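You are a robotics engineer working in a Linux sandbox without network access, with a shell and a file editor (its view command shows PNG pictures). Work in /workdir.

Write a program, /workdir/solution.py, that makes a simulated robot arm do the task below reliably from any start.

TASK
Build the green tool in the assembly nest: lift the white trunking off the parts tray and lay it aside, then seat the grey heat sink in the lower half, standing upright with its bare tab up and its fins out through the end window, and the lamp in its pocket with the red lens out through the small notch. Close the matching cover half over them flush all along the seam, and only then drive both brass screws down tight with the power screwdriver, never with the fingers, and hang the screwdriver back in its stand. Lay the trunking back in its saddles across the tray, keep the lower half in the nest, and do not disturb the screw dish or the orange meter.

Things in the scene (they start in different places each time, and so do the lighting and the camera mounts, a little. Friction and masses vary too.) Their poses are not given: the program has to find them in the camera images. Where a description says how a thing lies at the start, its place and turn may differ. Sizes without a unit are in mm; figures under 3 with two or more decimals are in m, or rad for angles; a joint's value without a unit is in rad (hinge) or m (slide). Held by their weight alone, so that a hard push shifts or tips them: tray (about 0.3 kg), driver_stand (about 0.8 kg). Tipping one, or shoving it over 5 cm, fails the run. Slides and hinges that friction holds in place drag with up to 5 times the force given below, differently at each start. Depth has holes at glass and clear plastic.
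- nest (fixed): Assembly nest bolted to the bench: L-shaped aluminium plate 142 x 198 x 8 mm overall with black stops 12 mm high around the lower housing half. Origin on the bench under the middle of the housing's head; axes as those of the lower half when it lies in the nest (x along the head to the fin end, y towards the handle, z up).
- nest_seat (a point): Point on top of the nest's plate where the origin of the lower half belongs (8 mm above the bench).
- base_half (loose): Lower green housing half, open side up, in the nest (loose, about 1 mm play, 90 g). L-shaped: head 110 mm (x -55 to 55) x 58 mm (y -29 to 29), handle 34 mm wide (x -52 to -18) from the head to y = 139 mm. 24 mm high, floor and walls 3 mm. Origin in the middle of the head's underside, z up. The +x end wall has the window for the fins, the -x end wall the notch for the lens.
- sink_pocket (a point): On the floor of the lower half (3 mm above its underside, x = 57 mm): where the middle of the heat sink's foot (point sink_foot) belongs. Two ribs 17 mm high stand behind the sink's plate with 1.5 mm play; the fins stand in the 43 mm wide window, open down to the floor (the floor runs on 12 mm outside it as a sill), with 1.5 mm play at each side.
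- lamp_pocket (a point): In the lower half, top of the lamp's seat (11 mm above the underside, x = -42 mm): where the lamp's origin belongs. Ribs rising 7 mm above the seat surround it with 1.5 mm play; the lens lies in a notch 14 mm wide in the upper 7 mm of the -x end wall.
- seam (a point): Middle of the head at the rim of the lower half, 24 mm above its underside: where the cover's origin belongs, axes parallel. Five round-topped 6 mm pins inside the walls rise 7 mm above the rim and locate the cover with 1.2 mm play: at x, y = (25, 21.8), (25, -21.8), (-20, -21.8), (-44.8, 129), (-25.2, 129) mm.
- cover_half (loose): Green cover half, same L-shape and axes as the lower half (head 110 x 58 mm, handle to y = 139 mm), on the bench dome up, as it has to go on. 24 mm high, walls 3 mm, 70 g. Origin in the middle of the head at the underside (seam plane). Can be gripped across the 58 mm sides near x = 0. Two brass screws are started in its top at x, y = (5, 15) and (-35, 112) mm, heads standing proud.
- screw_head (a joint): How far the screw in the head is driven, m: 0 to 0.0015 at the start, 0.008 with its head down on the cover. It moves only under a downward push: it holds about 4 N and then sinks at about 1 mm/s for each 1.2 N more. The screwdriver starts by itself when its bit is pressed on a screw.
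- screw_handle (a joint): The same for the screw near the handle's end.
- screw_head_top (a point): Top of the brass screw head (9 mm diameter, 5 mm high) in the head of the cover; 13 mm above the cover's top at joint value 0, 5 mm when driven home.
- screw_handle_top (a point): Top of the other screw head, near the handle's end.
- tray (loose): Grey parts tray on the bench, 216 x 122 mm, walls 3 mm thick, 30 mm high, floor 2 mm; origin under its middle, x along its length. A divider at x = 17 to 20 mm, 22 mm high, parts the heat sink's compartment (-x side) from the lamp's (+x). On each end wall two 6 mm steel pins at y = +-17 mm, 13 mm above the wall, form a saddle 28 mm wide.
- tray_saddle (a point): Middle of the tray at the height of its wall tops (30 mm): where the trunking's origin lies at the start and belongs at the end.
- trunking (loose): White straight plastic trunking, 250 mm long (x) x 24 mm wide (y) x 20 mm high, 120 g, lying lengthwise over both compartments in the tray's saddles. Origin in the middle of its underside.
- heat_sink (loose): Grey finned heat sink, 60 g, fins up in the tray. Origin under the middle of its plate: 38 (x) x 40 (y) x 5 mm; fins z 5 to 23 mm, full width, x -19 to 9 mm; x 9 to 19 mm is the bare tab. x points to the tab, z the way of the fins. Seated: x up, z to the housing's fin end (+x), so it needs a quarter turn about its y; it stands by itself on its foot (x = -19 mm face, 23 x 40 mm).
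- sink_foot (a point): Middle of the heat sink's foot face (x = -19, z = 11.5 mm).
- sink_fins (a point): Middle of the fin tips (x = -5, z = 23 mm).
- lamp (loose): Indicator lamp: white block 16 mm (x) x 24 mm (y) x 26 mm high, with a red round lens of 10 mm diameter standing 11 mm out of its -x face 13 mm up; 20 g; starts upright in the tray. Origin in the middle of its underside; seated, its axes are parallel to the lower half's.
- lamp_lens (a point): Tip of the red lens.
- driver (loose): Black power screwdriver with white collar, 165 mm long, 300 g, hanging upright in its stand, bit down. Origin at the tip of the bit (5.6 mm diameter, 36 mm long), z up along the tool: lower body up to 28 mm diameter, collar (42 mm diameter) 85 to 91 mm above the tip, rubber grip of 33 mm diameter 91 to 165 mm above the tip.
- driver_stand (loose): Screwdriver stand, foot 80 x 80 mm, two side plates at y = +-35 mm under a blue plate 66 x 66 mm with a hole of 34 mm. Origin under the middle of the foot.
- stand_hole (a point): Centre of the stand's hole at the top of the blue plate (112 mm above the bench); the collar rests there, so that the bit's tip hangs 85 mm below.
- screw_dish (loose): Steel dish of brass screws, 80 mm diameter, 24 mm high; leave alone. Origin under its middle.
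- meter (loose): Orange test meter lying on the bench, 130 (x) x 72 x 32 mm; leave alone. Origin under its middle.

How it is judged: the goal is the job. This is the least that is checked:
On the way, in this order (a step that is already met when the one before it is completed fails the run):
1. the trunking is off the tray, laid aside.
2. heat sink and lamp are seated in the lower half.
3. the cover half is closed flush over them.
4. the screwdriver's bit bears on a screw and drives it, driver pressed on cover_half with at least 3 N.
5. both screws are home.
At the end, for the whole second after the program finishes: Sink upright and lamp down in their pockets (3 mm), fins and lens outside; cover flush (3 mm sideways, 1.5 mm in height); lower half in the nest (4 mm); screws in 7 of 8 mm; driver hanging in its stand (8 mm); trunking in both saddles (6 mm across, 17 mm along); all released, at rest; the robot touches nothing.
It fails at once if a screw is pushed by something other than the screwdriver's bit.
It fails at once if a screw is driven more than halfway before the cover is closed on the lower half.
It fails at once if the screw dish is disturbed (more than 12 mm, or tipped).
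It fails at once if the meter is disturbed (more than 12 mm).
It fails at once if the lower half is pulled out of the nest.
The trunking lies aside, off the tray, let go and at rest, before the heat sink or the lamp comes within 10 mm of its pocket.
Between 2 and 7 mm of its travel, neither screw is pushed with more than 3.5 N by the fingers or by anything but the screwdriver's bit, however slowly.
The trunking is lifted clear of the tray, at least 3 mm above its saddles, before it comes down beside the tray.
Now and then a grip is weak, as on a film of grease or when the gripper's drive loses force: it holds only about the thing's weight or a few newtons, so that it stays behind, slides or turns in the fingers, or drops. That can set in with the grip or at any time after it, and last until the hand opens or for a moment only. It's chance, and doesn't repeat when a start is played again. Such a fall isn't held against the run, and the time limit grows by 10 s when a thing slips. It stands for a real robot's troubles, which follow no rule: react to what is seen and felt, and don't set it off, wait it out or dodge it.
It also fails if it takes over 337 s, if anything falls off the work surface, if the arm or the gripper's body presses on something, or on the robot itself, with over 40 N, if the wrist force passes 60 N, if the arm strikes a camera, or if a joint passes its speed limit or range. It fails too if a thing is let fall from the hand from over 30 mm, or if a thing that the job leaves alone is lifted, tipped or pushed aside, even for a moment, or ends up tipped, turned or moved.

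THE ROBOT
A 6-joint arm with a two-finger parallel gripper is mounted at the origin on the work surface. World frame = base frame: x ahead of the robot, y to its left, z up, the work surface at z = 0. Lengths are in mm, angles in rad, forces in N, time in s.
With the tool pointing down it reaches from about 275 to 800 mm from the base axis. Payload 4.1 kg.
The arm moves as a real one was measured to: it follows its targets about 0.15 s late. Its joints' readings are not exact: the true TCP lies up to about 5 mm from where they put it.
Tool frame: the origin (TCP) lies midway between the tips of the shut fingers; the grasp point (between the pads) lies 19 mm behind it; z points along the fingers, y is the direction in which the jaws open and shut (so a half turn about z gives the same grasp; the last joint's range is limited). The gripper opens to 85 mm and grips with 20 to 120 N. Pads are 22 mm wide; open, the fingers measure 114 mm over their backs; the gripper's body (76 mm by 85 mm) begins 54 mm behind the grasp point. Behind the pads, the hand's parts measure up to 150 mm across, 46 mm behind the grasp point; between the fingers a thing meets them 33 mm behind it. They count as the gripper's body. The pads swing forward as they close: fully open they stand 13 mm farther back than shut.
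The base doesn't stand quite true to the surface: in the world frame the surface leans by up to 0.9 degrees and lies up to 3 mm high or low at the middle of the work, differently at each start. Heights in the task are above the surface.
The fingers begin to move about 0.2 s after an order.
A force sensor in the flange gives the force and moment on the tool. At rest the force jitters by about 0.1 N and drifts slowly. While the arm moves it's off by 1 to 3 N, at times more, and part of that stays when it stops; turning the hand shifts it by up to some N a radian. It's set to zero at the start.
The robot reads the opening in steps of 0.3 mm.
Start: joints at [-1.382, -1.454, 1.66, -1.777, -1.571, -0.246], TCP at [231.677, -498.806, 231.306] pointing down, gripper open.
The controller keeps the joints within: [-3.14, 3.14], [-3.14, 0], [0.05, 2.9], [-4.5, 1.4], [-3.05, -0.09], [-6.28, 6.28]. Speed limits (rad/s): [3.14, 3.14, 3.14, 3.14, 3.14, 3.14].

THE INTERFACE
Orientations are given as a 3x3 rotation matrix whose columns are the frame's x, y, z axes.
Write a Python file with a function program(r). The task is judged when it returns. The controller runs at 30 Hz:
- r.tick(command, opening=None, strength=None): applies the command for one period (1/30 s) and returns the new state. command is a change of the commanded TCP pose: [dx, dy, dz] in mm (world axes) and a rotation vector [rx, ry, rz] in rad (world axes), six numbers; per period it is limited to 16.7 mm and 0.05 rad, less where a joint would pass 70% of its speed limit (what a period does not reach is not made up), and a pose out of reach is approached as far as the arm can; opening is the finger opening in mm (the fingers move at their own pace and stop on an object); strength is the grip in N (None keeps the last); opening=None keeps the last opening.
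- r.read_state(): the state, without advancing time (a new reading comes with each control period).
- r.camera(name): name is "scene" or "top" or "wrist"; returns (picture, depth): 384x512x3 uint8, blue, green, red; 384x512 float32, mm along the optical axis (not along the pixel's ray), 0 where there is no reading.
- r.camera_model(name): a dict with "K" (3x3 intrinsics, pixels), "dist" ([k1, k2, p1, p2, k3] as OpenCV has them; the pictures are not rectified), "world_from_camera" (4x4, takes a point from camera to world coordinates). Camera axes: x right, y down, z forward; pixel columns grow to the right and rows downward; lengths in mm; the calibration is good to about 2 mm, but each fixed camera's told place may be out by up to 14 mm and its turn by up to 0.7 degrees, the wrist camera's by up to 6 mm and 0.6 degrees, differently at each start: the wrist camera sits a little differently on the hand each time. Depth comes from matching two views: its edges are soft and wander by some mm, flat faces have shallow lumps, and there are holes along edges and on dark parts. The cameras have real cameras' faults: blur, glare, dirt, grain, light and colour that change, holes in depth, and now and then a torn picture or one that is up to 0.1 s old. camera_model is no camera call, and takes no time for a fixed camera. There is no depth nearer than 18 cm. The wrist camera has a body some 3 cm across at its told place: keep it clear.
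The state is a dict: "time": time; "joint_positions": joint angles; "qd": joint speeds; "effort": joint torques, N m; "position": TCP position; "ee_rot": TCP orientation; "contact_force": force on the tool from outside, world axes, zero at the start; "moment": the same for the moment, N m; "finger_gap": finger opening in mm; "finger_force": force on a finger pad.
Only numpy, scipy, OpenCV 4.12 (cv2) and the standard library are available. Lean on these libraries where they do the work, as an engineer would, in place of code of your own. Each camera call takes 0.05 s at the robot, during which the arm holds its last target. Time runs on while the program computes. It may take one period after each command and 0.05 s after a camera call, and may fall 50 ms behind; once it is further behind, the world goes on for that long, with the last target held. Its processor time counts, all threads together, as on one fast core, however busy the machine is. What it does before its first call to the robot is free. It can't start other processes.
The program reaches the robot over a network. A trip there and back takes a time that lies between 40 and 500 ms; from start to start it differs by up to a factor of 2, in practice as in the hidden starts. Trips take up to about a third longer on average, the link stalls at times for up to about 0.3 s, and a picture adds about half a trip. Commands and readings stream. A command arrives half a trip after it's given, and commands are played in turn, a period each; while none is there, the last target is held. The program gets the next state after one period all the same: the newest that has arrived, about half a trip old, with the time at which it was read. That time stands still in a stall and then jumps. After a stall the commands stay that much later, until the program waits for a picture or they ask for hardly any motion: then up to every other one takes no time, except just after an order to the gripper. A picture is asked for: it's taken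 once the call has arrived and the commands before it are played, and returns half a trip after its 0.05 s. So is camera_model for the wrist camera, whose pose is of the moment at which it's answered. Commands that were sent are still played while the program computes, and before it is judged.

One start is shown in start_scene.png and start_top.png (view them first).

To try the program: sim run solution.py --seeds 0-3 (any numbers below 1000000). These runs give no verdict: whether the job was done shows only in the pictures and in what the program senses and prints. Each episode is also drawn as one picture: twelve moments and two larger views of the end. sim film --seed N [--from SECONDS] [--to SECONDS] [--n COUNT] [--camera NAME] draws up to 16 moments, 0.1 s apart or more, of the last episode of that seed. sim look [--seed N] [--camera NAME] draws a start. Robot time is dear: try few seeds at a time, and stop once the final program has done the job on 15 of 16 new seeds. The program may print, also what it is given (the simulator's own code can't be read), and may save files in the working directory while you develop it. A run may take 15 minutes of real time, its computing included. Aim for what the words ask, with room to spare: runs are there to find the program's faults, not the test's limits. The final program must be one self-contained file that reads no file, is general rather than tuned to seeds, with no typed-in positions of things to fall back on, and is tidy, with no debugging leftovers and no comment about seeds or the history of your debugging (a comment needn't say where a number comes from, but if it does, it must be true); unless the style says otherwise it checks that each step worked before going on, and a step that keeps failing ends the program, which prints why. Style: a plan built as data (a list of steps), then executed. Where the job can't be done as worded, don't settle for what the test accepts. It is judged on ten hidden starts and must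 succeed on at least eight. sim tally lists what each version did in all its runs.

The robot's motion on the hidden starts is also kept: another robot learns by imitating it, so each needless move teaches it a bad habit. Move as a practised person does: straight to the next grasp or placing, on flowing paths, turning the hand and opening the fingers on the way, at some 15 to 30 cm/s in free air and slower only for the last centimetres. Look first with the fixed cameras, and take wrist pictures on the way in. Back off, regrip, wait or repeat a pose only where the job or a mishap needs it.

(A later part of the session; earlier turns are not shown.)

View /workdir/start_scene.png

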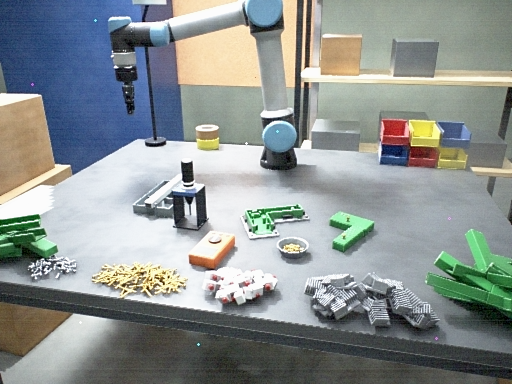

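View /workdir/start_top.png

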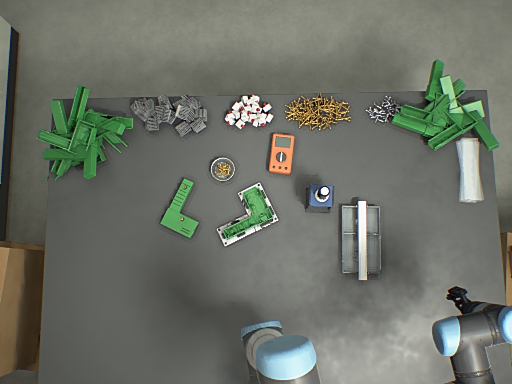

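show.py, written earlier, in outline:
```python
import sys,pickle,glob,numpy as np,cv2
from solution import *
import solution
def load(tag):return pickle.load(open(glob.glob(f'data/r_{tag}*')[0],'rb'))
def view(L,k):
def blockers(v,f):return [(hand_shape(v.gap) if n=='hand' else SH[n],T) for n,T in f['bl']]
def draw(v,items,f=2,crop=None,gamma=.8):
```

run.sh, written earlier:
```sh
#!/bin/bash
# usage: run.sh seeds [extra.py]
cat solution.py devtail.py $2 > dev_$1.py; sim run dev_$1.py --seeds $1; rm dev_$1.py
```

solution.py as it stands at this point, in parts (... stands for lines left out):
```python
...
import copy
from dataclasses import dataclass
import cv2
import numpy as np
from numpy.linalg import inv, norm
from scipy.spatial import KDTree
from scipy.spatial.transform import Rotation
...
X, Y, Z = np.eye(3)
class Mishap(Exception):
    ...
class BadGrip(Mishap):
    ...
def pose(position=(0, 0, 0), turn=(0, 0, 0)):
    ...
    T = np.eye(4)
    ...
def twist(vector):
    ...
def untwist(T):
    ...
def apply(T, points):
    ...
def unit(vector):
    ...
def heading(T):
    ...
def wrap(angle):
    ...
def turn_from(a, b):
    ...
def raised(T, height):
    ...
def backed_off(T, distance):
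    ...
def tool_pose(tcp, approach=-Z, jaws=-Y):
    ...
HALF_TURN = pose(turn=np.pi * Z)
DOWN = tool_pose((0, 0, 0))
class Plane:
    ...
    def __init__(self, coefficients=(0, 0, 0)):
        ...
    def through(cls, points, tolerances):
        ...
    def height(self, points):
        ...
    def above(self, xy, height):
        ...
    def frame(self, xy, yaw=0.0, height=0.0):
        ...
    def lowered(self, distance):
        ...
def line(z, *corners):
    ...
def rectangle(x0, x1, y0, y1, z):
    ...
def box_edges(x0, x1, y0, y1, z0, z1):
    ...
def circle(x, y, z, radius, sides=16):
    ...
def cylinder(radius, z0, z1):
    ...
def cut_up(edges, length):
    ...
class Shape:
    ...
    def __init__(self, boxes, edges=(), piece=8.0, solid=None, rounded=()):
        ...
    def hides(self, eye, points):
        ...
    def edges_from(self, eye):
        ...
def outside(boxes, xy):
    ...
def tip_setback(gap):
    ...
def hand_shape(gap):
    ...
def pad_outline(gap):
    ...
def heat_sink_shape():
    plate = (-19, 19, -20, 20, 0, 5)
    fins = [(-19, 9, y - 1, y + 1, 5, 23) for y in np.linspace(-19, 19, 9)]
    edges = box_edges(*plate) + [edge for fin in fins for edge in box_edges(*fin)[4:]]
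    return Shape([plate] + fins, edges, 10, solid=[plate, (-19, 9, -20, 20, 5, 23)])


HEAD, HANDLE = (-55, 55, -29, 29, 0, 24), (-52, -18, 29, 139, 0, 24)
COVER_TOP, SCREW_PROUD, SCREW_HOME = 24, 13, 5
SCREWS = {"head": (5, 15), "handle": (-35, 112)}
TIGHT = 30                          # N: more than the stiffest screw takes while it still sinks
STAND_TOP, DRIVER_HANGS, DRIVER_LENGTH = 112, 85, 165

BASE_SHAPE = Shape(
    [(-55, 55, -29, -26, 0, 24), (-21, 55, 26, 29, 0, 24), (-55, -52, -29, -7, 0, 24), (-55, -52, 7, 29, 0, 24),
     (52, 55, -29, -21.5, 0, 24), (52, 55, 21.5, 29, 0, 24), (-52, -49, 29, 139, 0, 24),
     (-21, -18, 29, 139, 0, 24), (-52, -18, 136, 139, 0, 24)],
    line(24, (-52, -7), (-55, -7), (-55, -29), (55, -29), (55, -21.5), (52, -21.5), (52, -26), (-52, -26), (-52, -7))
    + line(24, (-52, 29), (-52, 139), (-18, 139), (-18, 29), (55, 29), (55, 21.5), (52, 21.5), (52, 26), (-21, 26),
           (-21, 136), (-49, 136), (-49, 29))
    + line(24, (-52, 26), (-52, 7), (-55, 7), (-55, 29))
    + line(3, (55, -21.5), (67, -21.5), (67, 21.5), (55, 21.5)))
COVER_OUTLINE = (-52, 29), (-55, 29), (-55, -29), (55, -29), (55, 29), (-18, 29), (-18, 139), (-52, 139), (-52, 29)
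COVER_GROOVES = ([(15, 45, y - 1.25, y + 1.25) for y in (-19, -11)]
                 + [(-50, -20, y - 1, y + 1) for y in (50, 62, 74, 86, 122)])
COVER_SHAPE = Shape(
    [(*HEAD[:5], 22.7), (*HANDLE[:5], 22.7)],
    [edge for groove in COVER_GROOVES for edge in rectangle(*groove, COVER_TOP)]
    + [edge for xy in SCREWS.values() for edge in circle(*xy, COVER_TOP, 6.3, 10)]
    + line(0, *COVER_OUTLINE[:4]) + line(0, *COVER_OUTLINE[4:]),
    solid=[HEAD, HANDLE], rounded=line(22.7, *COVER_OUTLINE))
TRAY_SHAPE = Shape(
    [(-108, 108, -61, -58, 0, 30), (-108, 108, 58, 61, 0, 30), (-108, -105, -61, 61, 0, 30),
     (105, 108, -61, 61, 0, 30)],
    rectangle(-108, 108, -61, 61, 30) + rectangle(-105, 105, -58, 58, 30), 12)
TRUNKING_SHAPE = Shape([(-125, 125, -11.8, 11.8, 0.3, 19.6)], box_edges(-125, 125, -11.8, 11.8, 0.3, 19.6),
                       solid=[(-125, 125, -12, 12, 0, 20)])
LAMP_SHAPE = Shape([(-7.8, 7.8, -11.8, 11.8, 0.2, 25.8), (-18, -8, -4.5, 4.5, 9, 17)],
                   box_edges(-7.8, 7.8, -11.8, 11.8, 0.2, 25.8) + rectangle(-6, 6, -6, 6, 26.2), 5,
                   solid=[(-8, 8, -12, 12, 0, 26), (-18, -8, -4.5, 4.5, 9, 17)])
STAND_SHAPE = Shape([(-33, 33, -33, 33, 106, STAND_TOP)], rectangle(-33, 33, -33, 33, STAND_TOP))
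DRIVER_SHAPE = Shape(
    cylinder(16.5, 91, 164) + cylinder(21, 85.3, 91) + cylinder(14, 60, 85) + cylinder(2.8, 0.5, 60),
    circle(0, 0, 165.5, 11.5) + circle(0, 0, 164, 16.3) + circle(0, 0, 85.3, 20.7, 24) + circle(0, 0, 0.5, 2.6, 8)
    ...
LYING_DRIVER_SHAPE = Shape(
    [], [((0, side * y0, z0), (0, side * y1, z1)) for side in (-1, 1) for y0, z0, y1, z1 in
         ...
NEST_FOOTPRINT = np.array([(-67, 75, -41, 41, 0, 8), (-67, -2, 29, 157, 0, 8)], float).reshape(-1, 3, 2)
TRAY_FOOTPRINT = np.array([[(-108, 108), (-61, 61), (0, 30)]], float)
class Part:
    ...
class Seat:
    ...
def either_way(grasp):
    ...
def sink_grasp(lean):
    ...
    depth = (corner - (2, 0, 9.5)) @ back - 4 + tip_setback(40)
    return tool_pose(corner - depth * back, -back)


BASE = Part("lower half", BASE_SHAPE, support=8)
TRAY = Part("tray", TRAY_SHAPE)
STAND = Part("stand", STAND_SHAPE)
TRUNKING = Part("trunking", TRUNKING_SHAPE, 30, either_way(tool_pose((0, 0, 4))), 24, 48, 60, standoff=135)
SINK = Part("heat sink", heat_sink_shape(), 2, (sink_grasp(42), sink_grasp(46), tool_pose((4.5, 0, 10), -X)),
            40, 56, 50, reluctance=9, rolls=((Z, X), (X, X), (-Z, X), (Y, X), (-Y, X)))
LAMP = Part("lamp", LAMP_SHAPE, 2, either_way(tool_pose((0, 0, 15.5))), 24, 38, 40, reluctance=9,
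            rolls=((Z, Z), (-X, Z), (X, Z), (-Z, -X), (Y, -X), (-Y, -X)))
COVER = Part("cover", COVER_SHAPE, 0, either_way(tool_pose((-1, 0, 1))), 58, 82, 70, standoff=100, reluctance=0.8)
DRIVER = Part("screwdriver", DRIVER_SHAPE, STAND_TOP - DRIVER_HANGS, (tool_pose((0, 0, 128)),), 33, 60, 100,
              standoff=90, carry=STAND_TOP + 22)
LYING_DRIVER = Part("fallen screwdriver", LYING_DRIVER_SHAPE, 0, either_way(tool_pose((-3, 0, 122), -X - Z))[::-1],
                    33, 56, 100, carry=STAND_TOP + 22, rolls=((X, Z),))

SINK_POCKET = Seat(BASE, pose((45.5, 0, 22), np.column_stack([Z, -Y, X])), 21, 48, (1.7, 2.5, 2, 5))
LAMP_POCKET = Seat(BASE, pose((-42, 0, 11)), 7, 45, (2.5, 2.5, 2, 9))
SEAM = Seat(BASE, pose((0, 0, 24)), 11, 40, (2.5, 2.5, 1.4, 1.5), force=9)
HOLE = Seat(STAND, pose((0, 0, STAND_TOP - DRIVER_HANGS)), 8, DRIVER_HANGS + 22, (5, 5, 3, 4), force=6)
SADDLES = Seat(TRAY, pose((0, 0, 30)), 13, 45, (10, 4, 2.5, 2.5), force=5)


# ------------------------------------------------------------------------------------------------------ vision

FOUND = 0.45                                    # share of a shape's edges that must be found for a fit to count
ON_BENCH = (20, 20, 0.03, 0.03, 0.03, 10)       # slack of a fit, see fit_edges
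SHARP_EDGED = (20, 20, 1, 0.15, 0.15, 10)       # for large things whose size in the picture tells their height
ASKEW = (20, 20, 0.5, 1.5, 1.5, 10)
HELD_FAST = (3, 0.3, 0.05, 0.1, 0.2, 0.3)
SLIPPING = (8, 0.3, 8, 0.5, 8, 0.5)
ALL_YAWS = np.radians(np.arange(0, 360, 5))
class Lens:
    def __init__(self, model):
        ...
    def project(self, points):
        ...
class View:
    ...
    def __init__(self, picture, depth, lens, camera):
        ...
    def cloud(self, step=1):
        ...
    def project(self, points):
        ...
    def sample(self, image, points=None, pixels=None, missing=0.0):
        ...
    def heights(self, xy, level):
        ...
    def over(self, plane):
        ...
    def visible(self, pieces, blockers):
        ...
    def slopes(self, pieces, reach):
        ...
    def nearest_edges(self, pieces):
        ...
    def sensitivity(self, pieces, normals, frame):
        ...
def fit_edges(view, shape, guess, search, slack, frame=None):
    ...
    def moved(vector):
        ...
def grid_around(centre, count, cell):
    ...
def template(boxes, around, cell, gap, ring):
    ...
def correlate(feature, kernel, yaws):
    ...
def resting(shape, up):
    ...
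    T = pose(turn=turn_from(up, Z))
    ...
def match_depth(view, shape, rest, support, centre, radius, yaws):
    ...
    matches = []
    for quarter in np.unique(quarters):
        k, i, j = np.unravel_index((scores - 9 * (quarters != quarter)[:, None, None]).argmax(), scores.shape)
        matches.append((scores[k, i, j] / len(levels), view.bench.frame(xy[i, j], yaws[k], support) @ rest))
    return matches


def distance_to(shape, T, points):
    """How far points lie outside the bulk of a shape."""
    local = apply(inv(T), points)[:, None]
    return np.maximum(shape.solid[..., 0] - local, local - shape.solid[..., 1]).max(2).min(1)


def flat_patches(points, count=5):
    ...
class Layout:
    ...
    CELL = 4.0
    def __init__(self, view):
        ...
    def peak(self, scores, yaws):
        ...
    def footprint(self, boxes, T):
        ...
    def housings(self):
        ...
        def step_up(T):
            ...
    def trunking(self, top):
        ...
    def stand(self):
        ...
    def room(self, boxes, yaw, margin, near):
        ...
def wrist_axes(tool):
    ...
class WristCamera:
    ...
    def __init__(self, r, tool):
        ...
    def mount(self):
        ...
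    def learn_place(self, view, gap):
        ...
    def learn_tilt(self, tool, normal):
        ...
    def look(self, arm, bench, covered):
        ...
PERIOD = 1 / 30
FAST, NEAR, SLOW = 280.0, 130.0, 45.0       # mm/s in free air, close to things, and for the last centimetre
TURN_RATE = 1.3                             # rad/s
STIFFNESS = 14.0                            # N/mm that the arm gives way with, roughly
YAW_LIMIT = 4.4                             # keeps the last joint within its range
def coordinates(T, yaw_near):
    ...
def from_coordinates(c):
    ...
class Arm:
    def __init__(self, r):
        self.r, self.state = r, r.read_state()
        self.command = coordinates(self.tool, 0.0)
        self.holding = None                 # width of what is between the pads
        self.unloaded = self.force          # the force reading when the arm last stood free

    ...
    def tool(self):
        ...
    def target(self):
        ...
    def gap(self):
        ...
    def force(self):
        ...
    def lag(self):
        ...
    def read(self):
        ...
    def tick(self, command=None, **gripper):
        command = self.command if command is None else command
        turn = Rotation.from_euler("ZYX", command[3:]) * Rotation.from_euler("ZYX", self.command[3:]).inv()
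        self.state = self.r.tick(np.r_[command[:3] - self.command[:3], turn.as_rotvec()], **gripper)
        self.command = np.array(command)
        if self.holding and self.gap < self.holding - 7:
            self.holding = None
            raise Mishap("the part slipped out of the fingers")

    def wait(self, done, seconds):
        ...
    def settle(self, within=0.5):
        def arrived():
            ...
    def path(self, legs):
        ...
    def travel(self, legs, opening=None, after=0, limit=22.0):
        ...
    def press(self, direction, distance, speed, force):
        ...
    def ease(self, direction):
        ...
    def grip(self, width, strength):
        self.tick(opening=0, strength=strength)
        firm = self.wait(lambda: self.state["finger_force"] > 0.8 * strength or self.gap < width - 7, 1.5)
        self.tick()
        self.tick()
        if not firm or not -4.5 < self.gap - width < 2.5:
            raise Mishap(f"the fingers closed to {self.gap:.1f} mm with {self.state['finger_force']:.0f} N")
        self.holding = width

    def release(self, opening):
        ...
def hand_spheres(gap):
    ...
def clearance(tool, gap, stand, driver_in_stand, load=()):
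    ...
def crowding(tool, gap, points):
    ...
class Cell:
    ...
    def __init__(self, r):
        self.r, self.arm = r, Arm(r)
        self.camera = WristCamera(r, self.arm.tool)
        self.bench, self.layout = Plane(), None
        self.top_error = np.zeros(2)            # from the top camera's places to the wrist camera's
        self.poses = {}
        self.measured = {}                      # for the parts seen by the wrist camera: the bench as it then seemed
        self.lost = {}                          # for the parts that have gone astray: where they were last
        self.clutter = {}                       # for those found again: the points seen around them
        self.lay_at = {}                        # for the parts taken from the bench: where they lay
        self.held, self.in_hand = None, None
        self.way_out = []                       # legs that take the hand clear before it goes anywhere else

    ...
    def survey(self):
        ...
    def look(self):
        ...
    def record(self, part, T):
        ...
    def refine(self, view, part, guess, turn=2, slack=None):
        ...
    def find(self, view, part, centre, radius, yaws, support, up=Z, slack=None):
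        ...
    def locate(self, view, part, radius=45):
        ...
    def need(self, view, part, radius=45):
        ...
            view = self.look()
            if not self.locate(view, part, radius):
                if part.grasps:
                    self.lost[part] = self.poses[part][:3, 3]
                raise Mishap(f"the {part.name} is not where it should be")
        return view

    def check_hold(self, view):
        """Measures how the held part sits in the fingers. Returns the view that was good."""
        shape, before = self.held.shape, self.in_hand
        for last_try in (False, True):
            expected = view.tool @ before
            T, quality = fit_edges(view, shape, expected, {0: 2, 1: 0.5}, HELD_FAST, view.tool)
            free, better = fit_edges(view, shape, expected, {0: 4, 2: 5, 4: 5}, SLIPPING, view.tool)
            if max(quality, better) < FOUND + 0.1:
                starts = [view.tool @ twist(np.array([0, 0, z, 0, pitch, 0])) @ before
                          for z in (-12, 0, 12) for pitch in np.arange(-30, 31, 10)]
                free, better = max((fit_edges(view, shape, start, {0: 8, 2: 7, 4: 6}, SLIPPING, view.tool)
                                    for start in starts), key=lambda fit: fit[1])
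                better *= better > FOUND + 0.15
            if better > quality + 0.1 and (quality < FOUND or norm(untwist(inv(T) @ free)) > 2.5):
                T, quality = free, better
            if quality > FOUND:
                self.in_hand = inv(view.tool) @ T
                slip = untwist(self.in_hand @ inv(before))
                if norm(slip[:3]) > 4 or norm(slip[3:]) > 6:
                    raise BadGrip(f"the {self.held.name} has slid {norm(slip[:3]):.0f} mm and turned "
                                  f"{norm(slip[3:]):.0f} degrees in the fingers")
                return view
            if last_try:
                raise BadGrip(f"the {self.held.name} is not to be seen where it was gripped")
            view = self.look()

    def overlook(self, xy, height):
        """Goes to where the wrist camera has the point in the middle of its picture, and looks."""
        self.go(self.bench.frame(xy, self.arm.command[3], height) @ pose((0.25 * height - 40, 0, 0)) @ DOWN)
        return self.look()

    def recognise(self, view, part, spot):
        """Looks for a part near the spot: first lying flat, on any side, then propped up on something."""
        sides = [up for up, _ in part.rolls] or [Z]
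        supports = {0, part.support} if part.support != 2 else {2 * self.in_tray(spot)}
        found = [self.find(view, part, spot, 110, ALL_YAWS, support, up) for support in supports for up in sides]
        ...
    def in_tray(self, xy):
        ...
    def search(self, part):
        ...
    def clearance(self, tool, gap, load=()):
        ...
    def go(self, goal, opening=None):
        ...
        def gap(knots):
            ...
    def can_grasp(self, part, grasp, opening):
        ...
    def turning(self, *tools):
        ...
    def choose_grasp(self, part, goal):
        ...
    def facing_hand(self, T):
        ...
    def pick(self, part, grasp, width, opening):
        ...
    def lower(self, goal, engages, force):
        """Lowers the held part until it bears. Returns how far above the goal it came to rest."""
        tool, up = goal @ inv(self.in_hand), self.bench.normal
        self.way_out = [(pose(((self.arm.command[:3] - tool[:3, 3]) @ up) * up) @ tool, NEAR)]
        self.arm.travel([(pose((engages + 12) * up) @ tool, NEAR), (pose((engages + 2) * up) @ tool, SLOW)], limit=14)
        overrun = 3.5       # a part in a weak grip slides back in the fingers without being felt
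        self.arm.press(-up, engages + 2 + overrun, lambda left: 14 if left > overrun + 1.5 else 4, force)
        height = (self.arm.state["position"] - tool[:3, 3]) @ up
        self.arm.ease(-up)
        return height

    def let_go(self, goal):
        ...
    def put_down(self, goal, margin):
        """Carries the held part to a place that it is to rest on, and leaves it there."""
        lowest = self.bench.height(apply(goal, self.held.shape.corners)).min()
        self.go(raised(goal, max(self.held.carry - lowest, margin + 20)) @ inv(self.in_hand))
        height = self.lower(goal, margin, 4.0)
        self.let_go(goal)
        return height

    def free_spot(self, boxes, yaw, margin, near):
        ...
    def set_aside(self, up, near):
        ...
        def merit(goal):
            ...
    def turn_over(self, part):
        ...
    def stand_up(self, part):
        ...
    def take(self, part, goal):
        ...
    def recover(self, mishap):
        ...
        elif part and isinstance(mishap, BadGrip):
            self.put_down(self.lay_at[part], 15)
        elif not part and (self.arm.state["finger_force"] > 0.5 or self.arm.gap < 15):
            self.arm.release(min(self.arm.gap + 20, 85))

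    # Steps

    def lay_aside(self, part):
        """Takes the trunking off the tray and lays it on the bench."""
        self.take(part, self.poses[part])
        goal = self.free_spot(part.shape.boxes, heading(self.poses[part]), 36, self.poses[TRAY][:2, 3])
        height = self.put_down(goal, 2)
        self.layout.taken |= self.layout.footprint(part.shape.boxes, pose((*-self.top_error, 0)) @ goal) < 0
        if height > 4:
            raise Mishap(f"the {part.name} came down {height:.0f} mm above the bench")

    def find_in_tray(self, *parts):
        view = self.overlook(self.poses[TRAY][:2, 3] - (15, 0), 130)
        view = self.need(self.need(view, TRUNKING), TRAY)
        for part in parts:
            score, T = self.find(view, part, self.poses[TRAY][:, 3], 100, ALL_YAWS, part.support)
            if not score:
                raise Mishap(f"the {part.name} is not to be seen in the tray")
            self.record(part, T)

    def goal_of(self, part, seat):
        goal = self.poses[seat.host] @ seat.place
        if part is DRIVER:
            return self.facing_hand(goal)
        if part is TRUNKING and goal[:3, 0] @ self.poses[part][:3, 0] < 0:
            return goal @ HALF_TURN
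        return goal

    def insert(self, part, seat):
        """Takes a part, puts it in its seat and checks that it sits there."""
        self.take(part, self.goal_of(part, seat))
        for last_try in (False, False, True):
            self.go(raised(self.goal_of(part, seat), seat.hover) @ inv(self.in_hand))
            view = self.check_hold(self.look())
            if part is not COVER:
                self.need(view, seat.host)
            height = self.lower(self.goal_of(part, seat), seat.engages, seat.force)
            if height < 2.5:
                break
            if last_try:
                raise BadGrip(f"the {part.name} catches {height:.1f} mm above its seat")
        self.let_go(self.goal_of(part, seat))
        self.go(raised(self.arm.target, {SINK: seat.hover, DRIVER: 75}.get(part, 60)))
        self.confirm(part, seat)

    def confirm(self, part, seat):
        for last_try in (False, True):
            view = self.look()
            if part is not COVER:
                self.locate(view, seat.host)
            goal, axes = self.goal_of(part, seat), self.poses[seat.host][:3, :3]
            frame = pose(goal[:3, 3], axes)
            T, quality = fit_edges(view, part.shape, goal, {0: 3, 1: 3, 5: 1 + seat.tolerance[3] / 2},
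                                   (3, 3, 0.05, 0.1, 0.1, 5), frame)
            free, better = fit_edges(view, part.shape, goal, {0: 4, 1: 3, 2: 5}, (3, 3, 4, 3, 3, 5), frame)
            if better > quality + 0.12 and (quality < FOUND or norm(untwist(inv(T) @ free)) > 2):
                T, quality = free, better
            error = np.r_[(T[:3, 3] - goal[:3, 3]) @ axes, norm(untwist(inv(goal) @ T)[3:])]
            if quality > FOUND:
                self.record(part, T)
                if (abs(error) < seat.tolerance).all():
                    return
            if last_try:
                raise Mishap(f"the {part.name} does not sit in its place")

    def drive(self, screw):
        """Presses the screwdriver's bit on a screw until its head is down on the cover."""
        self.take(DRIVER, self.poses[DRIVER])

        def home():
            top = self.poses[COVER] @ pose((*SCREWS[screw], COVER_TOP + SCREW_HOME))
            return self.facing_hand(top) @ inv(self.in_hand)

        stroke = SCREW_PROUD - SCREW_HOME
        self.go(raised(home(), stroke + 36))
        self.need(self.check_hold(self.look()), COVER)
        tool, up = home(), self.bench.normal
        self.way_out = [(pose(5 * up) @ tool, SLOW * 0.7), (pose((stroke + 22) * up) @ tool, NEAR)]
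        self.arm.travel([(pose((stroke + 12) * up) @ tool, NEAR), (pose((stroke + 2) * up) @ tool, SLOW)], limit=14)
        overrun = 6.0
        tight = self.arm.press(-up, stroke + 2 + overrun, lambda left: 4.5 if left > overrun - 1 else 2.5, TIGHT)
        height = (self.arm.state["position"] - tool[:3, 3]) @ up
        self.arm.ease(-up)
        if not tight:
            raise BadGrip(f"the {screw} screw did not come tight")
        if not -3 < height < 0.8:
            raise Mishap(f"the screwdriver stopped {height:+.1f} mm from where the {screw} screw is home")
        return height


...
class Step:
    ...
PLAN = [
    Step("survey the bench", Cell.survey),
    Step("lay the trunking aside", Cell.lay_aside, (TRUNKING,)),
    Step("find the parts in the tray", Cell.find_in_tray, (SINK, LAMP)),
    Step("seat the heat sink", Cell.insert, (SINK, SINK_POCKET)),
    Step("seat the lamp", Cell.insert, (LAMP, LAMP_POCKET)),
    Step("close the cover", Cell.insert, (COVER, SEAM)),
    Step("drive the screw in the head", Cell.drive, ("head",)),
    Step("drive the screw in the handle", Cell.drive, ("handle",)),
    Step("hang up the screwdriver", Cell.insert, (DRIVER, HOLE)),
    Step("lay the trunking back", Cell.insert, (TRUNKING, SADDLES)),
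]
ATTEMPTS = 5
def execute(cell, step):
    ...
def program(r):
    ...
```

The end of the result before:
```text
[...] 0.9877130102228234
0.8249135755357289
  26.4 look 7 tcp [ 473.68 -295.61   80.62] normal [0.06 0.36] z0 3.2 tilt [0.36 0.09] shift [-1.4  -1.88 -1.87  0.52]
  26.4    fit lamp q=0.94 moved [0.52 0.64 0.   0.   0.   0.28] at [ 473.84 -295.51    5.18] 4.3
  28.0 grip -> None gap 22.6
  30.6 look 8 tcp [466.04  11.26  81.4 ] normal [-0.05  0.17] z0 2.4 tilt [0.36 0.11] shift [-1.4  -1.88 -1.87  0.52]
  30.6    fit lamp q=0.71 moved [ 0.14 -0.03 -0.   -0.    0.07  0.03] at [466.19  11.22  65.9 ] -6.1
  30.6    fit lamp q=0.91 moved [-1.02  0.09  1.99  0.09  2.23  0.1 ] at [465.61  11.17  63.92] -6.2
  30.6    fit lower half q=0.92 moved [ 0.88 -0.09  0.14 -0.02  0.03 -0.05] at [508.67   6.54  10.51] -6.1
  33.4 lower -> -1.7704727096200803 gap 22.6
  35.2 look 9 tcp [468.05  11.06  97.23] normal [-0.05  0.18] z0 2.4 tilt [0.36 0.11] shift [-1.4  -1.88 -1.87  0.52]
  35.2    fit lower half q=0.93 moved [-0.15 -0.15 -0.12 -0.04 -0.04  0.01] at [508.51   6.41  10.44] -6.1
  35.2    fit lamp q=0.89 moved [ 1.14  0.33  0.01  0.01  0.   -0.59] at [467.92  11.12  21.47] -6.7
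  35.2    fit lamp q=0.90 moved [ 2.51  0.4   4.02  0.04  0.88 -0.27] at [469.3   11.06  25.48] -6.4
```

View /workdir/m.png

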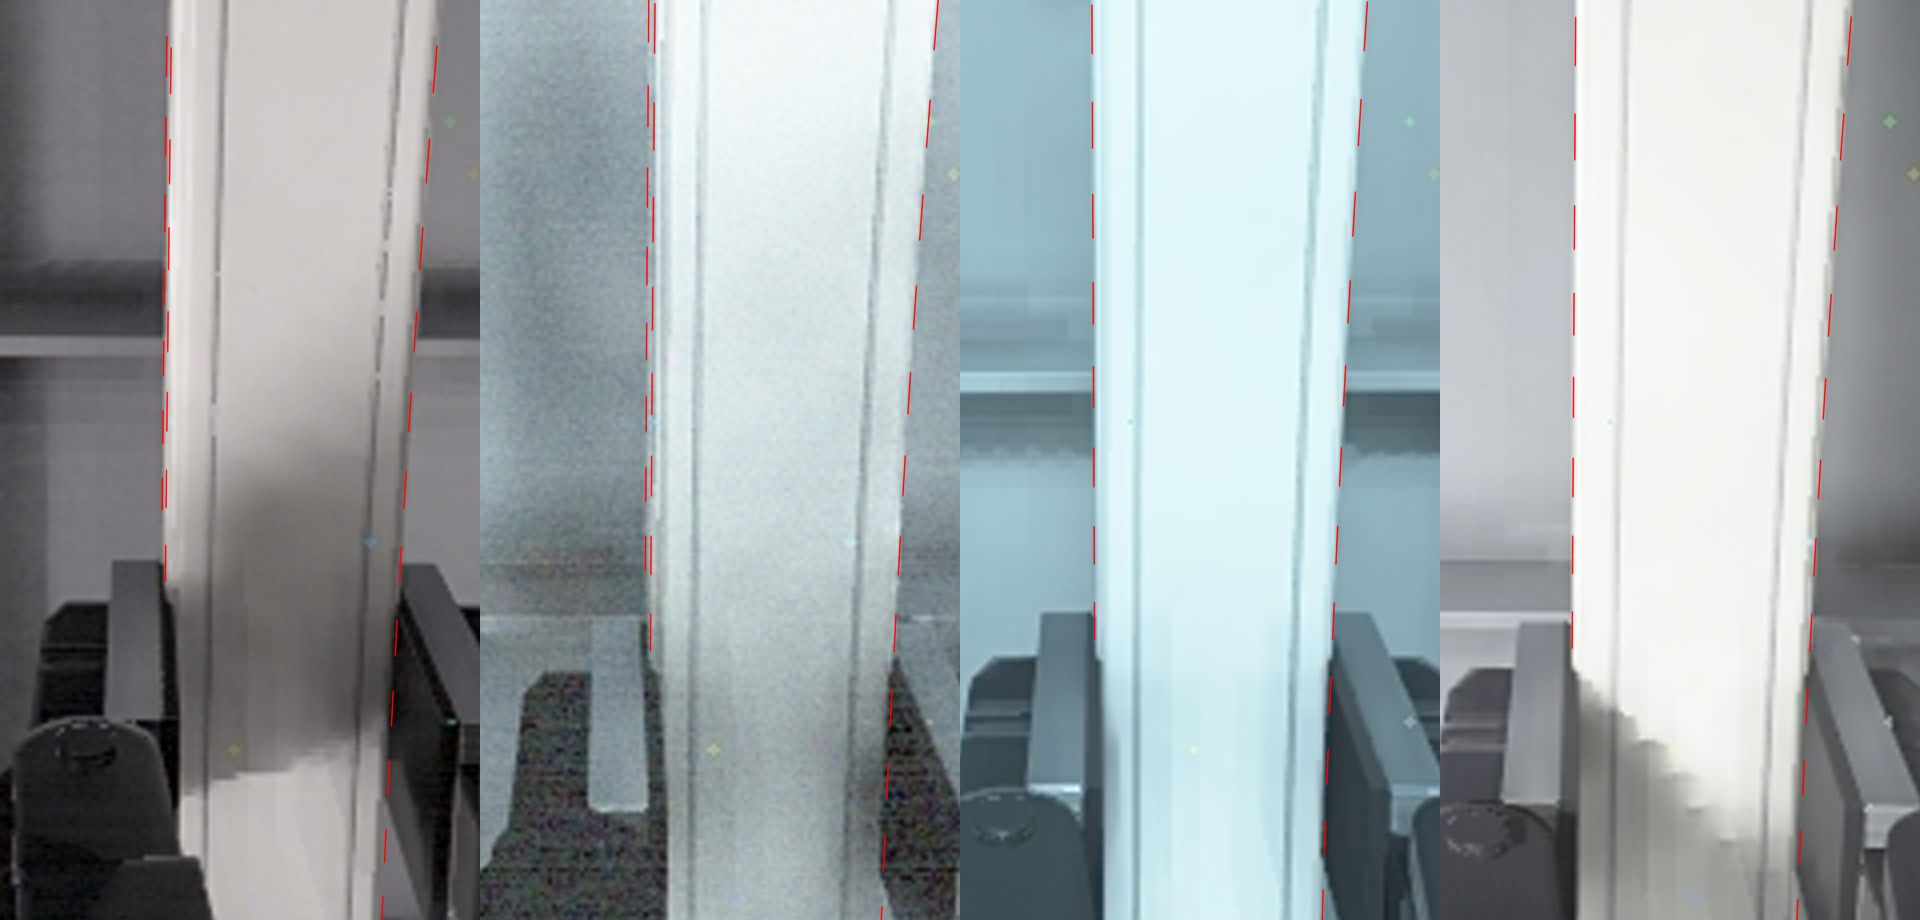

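```bash
cd /workdir; cat > v11.py <<'E'
from show import *
Ls=[load(t) for t in ('18399','19449','19389','19242','19248')]
def ev(name,shape):
    out=[]
    for L in Ls:
        f=[f for f in L['fits'] if f['name']==name and tuple(f['slack'])==HELD_FAST][0];v=view(L,f['k']);v.blockers=[b for b in blockers(v,f) if b[0] is not SH[name]]
        T,q=fit_edges(v,shape,f['guess'],{0:2,1:.5},HELD_FAST,v.tool);F,q2=fit_edges(v,shape,f['guess'],{0:4,2:5,4:5},SLIPPING,v.tool)
        out.append(np.r_[q,q2,untwist(inv(v.tool)@T@inv(f['guess'])@v.tool)[0],untwist(inv(v.tool)@F@inv(f['guess'])@v.tool)[[2,4]]])
    out=np.array(out);return 'mean',out.mean(0),'sd',out.std(0)
for i in (.2,.3,.4,.5):
  for r in (5.9,6):
    b=(-8+i,8-i,-12+i,12-i,i,26-i);print('lamp',i,r,*ev('lamp',Shape([b],box_edges(*b)+rectangle(-r,r,-r,r,26.2),5)))
for i in (.2,.3,.4,.5):
    b=(-125,125,-12+i,12-i,i,20-i);print('trunk',i,*ev('trunking',Shape([b],box_edges(*b))))
for n in('heat sink','cover','screwdriver'):print(n,*ev(n,SH[n]))
E
python3 v11.py
```

```text
lamp 0.2 5.9 mean [0.84 0.89 0.01 0.39 0.54] sd [0.04 0.02 0.15 1.09 0.96]
lamp 0.2 6 mean [0.83 0.9  0.01 0.9  0.71] sd [0.06 0.02 0.14 1.   0.88]
lamp 0.3 5.9 mean [0.83 0.87 0.   0.53 1.16] sd [0.06 0.03 0.12 0.29 0.57]
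lamp 0.3 6 mean [0.84 0.9  0.01 1.03 1.39] sd [0.06 0.04 0.12 0.32 0.58]
lamp 0.4 5.9 mean [ 0.79  0.84 -0.02 -0.05  1.38] sd [0.11 0.06 0.12 0.7  0.61]
lamp 0.4 6 mean [ 0.78  0.85 -0.02  0.32  1.46] sd [0.09 0.07 0.11 0.57 0.56]
lamp 0.5 5.9 mean [ 0.74  0.85 -0.01 -0.83  1.45] sd [0.09 0.06 0.17 0.49 0.55]
lamp 0.5 6 mean [ 0.75  0.83 -0.02 -0.41  1.55] sd [0.07 0.07 0.15 0.42 0.51]
trunk 0.2 mean [ 0.84  0.91 -0.24  1.3  -0.34] sd [0.13 0.09 0.15 1.84 1.02]
trunk 0.3 mean [ 0.77  0.91 -0.17  0.56  0.11] sd [0.17 0.06 0.08 1.61 0.74]
trunk 0.4 mean [ 0.76  0.86 -0.13  0.65  0.37] sd [0.08 0.05 0.14 3.22 0.58]
trunk 0.5 mean [ 0.79  0.87 -0.16 -0.29  0.56] sd [0.12 0.05 0.21 3.26 0.53]
heat sink mean [0.86 0.86 0.07 0.88 0.03] sd [0.02 0.02 0.22 0.18 0.26]
cover mean [0.7  0.67 0.11 0.48 0.26] sd [0.02 0.07 0.18 0.27 0.23]
screwdriver mean [0.72 0.76 0.2  1.06 0.53] sd [0.04 0.04 0.12 0.34 0.1 ]
```

```bash
cd /workdir; cat > ed.py <<'E'
s=open('solution.py').read()
def rep(a,b):
    global s
    assert s.count(a)==1,(s.count(a),a)
    s=s.replace(a,b)
def between(a,b,new):
    global s
    i=s.index(a);j=s.index(b,i);s=s[:i]+new+s[j:]
def save():open('solution.py','w').write(s)
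E
python3 - <<'E'
from ed import *
rep("rectangle(-6, 6, -6, 6, 26.2)","rectangle(-5.9, 5.9, -5.9, 5.9, 26.2)")
rep("24, 48, 60, standoff=135)","24, 48, 45, standoff=135)")
rep("(2.5, 2.5, 1.4, 1.5), force=9)","(2.5, 2.5, 1.8, 1.5), force=9)")
rep('''        self.holding = None                 # width of what is between the pads
''','''        self.holding = None                 # opening and force of the fingers on what they hold
        self.shaken = False                 # whether the grip has felt different since it was last checked
''')
rep('''        if self.holding and self.gap < self.holding - 7:
            self.holding = None
            raise Mishap("the part slipped out of the fingers")
''','''        if self.holding:
            gap, strength = self.holding
            self.shaken |= abs(self.gap - gap) > 0.5 or self.state["finger_force"] < 0.6 * strength
            if self.gap < gap - 6:
                self.holding = None
                raise Mishap("the part slipped out of the fingers")
''')
rep("        self.holding = width\n","        self.holding, self.shaken = (self.gap, strength), False\n")
between("    def check_hold(","    def overlook(",'''    def check_hold(self, view):
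        """Measures how the held part sits in the fingers. Returns the view that was good.

        How far a part is from the camera shows only vaguely, so that is left as gripped unless it has moved.
        """
        shape, before = self.held.shape, self.in_hand
        for last_try in (False, True):
            expected = view.tool @ before
            T, quality = fit_edges(view, shape, expected, {0: 2, 1: 0.5}, HELD_FAST, view.tool)
            free, better = fit_edges(view, shape, expected, {0: 4, 2: 5, 4: 5}, SLIPPING, view.tool)
            if max(quality, better) < 0.55:
                starts = [view.tool @ twist(np.array([0, 0, z, 0, pitch, 0])) @ before
                          for z in (-12, 0, 12) for pitch in np.arange(-30, 31, 10)]
                free, better = max((fit_edges(view, shape, start, {0: 8, 2: 7, 4: 6}, SLIPPING, view.tool)
                                    for start in starts), key=lambda fit: fit[1])
                better *= better > 0.6
            moved = self.arm.shaken or quality < 0.52 or norm((T - expected)[:3, 3]) > 0.9
            if better > quality + 0.1 * (not moved) and (moved or norm(untwist(inv(T) @ free)) > 8):
                T, quality = free, better
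            if quality > FOUND:
                self.in_hand, self.arm.shaken = inv(view.tool) @ T, False
                slip = untwist(self.in_hand @ inv(before))
                if norm(slip[:3]) > 5 or norm(slip[3:]) > 6:
                    raise BadGrip(f"the {self.held.name} has slid {norm(slip[:3]):.0f} mm and turned "
                                  f"{norm(slip[3:]):.0f} degrees in the fingers")
                return view
            if last_try:
                raise BadGrip(f"the {self.held.name} is not to be seen where it was gripped")
            view = self.look()

''')
rep('''        tool, up = goal @ inv(self.in_hand), self.bench.normal
        self.way_out = [(pose(((self.arm.command[:3] - tool[:3, 3]) @ up) * up) @ tool, NEAR)]
        self.arm.travel([(pose((engages + 12) * up) @ tool, NEAR), (pose((engages + 2) * up) @ tool, SLOW)], limit=14)
''','''        tool, up = goal @ inv(self.in_hand), self.bench.normal
        above = (self.arm.command[:3] - tool[:3, 3]) @ up
        engages = min(engages + 14 * self.arm.shaken, above - 14)
        self.way_out = [(pose(above * up) @ tool, NEAR)]
        self.arm.travel([(pose((engages + 12) * up) @ tool, NEAR), (pose((engages + 2) * up) @ tool, SLOW)], limit=14)
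''')
rep('''        height = self.lower(goal, margin, 4.0)
        self.let_go(goal)
        return height
''','''        self.lower(goal, margin, 4.0)
        self.let_go(goal)
''')
between("    def lay_aside(","    def goal_of(",'''    def lay_aside(self, part):
        """Takes the trunking off the tray, lays it on the bench and checks that it lies there."""
        if part in self.lost:
            self.search(part)
        if not self.lies_clear(part):
            self.take(part, self.poses[part])
            self.put_down(self.free_spot(part.shape.boxes, heading(self.poses[part]), 36, self.poses[TRAY][:2, 3]), 5)
        self.tray_view = self.overlook(self.poses[TRAY][:2, 3] - (15, 0), 130)
        if norm((self.poses[part] - self.poses[TRAY])[:2, 3]) < 150:
            self.tray_view = self.need(self.tray_view, part)
        if not self.lies_clear(part):
            raise Mishap(f"the {part.name} does not lie free on the bench")
        self.layout.taken |= self.distance_on_map(part) < 0

    def distance_on_map(self, part):
        return self.layout.footprint(part.shape.solid, pose((*-self.top_error, 0)) @ self.poses[part])

    def lies_clear(self, part):
        flat = self.bench.height(apply(self.poses[part], part.shape.corners)).max() < np.ptp(part.shape.corners[:, 2]) + 5
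        return flat and not self.layout.taken[self.distance_on_map(part) < 15].any()

    def find_in_tray(self, *parts):
        view, self.tray_view = self.tray_view or self.look(), None
        view = self.need(view, TRAY)
        for part in parts:
            score, T = self.find(view, part, self.poses[TRAY][:, 3], 100, ALL_YAWS, part.support)
            if score:
                self.record(part, T)
            else:
                self.lost[part] = self.poses[TRAY][:3, 3]

''')
rep('''        self.held, self.in_hand = None, None
''','''        self.held, self.in_hand = None, None
        self.tray_view = None
''')
rep('''        self.take(part, self.goal_of(part, seat))
        for last_try''','''        if part in self.lost and part is not DRIVER:
            self.search(part)
        self.take(part, self.goal_of(part, seat))
        for last_try''')
rep("{SINK: seat.hover, DRIVER: 75}.get(part, 60)","seat.hover if part is SINK else 78")
between("    def confirm(","    def drive(",'''    def confirm(self, part, seat):
        """Checks by picture and depth that a part sits in its seat."""
        for last_try in (False, True):
            view = self.look()
            if part is not COVER:
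                self.locate(view, seat.host)
            goal, axes = self.goal_of(part, seat), self.poses[seat.host][:3, :3]
            frame, levelled = pose(goal[:3, 3], axes), level_by_depth(view, part.shape, goal)
            if levelled is None:
                T, quality = fit_edges(view, part.shape, goal, {0: 4, 1: 3, 2: 5}, (3, 3, 3, 2, 2, 5), frame)
            else:
                T, quality = fit_edges(view, part.shape, levelled, {0: 4, 1: 4, 5: 1 + seat.tolerance[3] / 2},
                                       (3, 3, 0.05, 0.05, 0.05, 5), frame)
            error = np.r_[(T[:3, 3] - goal[:3, 3]) @ axes, norm(untwist(inv(goal) @ T)[3:])]
            if quality > FOUND:
                self.record(part, T)
                if (abs(error) < seat.tolerance).all():
                    return
            if last_try:
                raise Mishap(f"the {part.name} does not sit in its place")

''')
rep('''def distance_to(''','''def level_by_depth(view, shape, T):
    """The pose of an upright shape with its height, and its lean if it is large, taken from the depth of its top.

    None if too little of its top is seen.
    """
    points, valid = view.cloud(2)
    local, top = apply(inv(T), points[valid]), shape.solid[:, 2, 1].max()
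    on_top = outside(shape.solid[shape.solid[:, 2, 1] == top], local[:, :2]) < -3.5
    local = local[on_top & (abs(local[:, 2] - top) < 15)] - top * Z
    if T[2, 2] < 0.9 or len(local) < 60:
        return None
    if np.ptp(local[:, :2], axis=0).max() < 60:
        return T @ pose(np.median(local[:, 2]) * Z)
    face = Plane.through(local, (8, 4, 2))
    return T @ pose(top * Z) @ Plane(face.coefficients * (*(np.ptp(local[:, :2], axis=0) > 40), 1)).frame((0, 0), 0, -top)


def distance_to(''')
save()
E
cat > x_drop.py <<'E'
_tk2=Arm.tick;_st=dict(n=0,start=None,part=None,done=set())
def _tick2(s,command=None,**k):
    c=_C[0]
    if c and c.held and s.holding:
        if _st['part'] is not c.held:_st.update(part=c.held,start=s.command[:2].copy())
        rule=DROPS.get(c.held)
        if rule and c.held not in _st['done']:
            p=s.state['position'][:2]
            if (norm(p-_st['start'])>rule if rule>0 else norm(p-c.poses[BASE][:2,3])<-rule):
                _st['done'].add(c.held);_st['n']=9;k['opening']=s.gap+8;_ev('XX DROP',c.held.name,s.state['position'])
    if _st['n']:
        _st['n']-=1
        if not _st['n']:k['opening']=0
    _tk2(s,command,**k)
Arm.tick=_tick2
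E
(cat x_drop.py; echo "DROPS={TRUNKING:3,SINK:60,LAMP:60};del PLAN[5:]") > xa.py
(cat x_drop.py; cat <<'E'
DROPS={DRIVER:70}
def _t(c):
    if TRAY not in c.measured:c.measured[TRAY]=c.bench
    c.take(DRIVER,c.poses[DRIVER]);c.go(raised(c.facing_hand(c.poses[BASE]),110)@pose((-80,0,0))@inv(c.in_hand));c.check_hold(c.look())
def _u(c):
    c.need(c.overlook(c.poses[BASE][:2,3],230),BASE)
PLAN[1:]=[Step('u',_u),Step('t',_t),PLAN[8]]
E
) > xc.py
(./run.sh 9-10 xa.py > o1.txt &  ./run.sh 15-16 xc.py > o2.txt; wait); cat o1.txt o2.txt
```

```text
seed 9: ran (102.72 s, 4.57 s of it while the program computed)
  peaks (forces smoothed over 0.04 s; joint_speed as a share of its limit): {'wrist_N': 20.11, 'joint_speed': 0.62}
  printed:
       0.7 s  done: survey the bench
       7.0 s  lay the trunking aside: the part slipped out of the fingers
      19.1 s  done: lay the trunking aside
      19.1 s  done: find the parts in the tray
      25.6 s  seat the heat sink: the part slipped out of the fingers
      51.9 s  done: seat the heat sink
      59.6 s  seat the lamp: the part slipped out of the fingers
     101.4 s  done: seat the lamp
    The tool is assembled.
    log 20161_611_788 real 487
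seed 10: ran (78.08 s, 9.88 s of it while the program computed)
  peaks (forces smoothed over 0.04 s; joint_speed as a share of its limit): {'wrist_N': 11.63, 'joint_speed': 0.61}
  printed:
       0.6 s  done: survey the bench
       8.4 s  lay the trunking aside: the part slipped out of the fingers
      22.3 s  done: lay the trunking aside
      22.3 s  done: find the parts in the tray
      28.4 s  seat the heat sink: the part slipped out of the fingers
      49.9 s  done: seat the heat sink
      57.2 s  seat the lamp: the part slipped out of the fingers
      76.7 s  done: seat the lamp
    The tool is assembled.
    log 20065_613_89 real 391
seed 9 drawn, picture: /workdir/pics/film_29_9.png
seed 10 drawn, picture: /workdir/pics/film_29_10.png
2 run
seed 15: ran (51.9 s, 10.12 s of it while the program computed)
  peaks (forces smoothed over 0.04 s; joint_speed as a share of its limit): {'wrist_N': 4.35, 'joint_speed': 0.28}
  printed:
       0.6 s  done: survey the bench
       3.2 s  done: u
       9.1 s  t: the part slipped out of the fingers
      19.4 s  t: the screwdriver cannot be found
      29.6 s  t: the screwdriver cannot be found
      40.1 s  t: the screwdriver cannot be found
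      50.0 s  t: the screwdriver cannot be found
    Stopped: could not t in 5 attempts.
    log 19952_610_7 real 277
seed 16: ran (54.89 s, 11.28 s of it while the program computed)
  peaks (forces smoothed over 0.04 s; joint_speed as a share of its limit): {'wrist_N': 3.96, 'joint_speed': 0.29}
  printed:
       0.7 s  done: survey the bench
       3.1 s  done: u
       9.1 s  t: the part slipped out of the fingers
      19.9 s  t: the screwdriver cannot be found
      30.5 s  t: the screwdriver cannot be found
      41.4 s  t: the screwdriver cannot be found
      52.5 s  t: the screwdriver cannot be found
    Stopped: could not t in 5 attempts.
    log 19973_616_938 real 297
seed 15 drawn, picture: /workdir/pics/film_28_15.png
seed 16 drawn, picture: /workdir/pics/film_28_16.png
2 run
```

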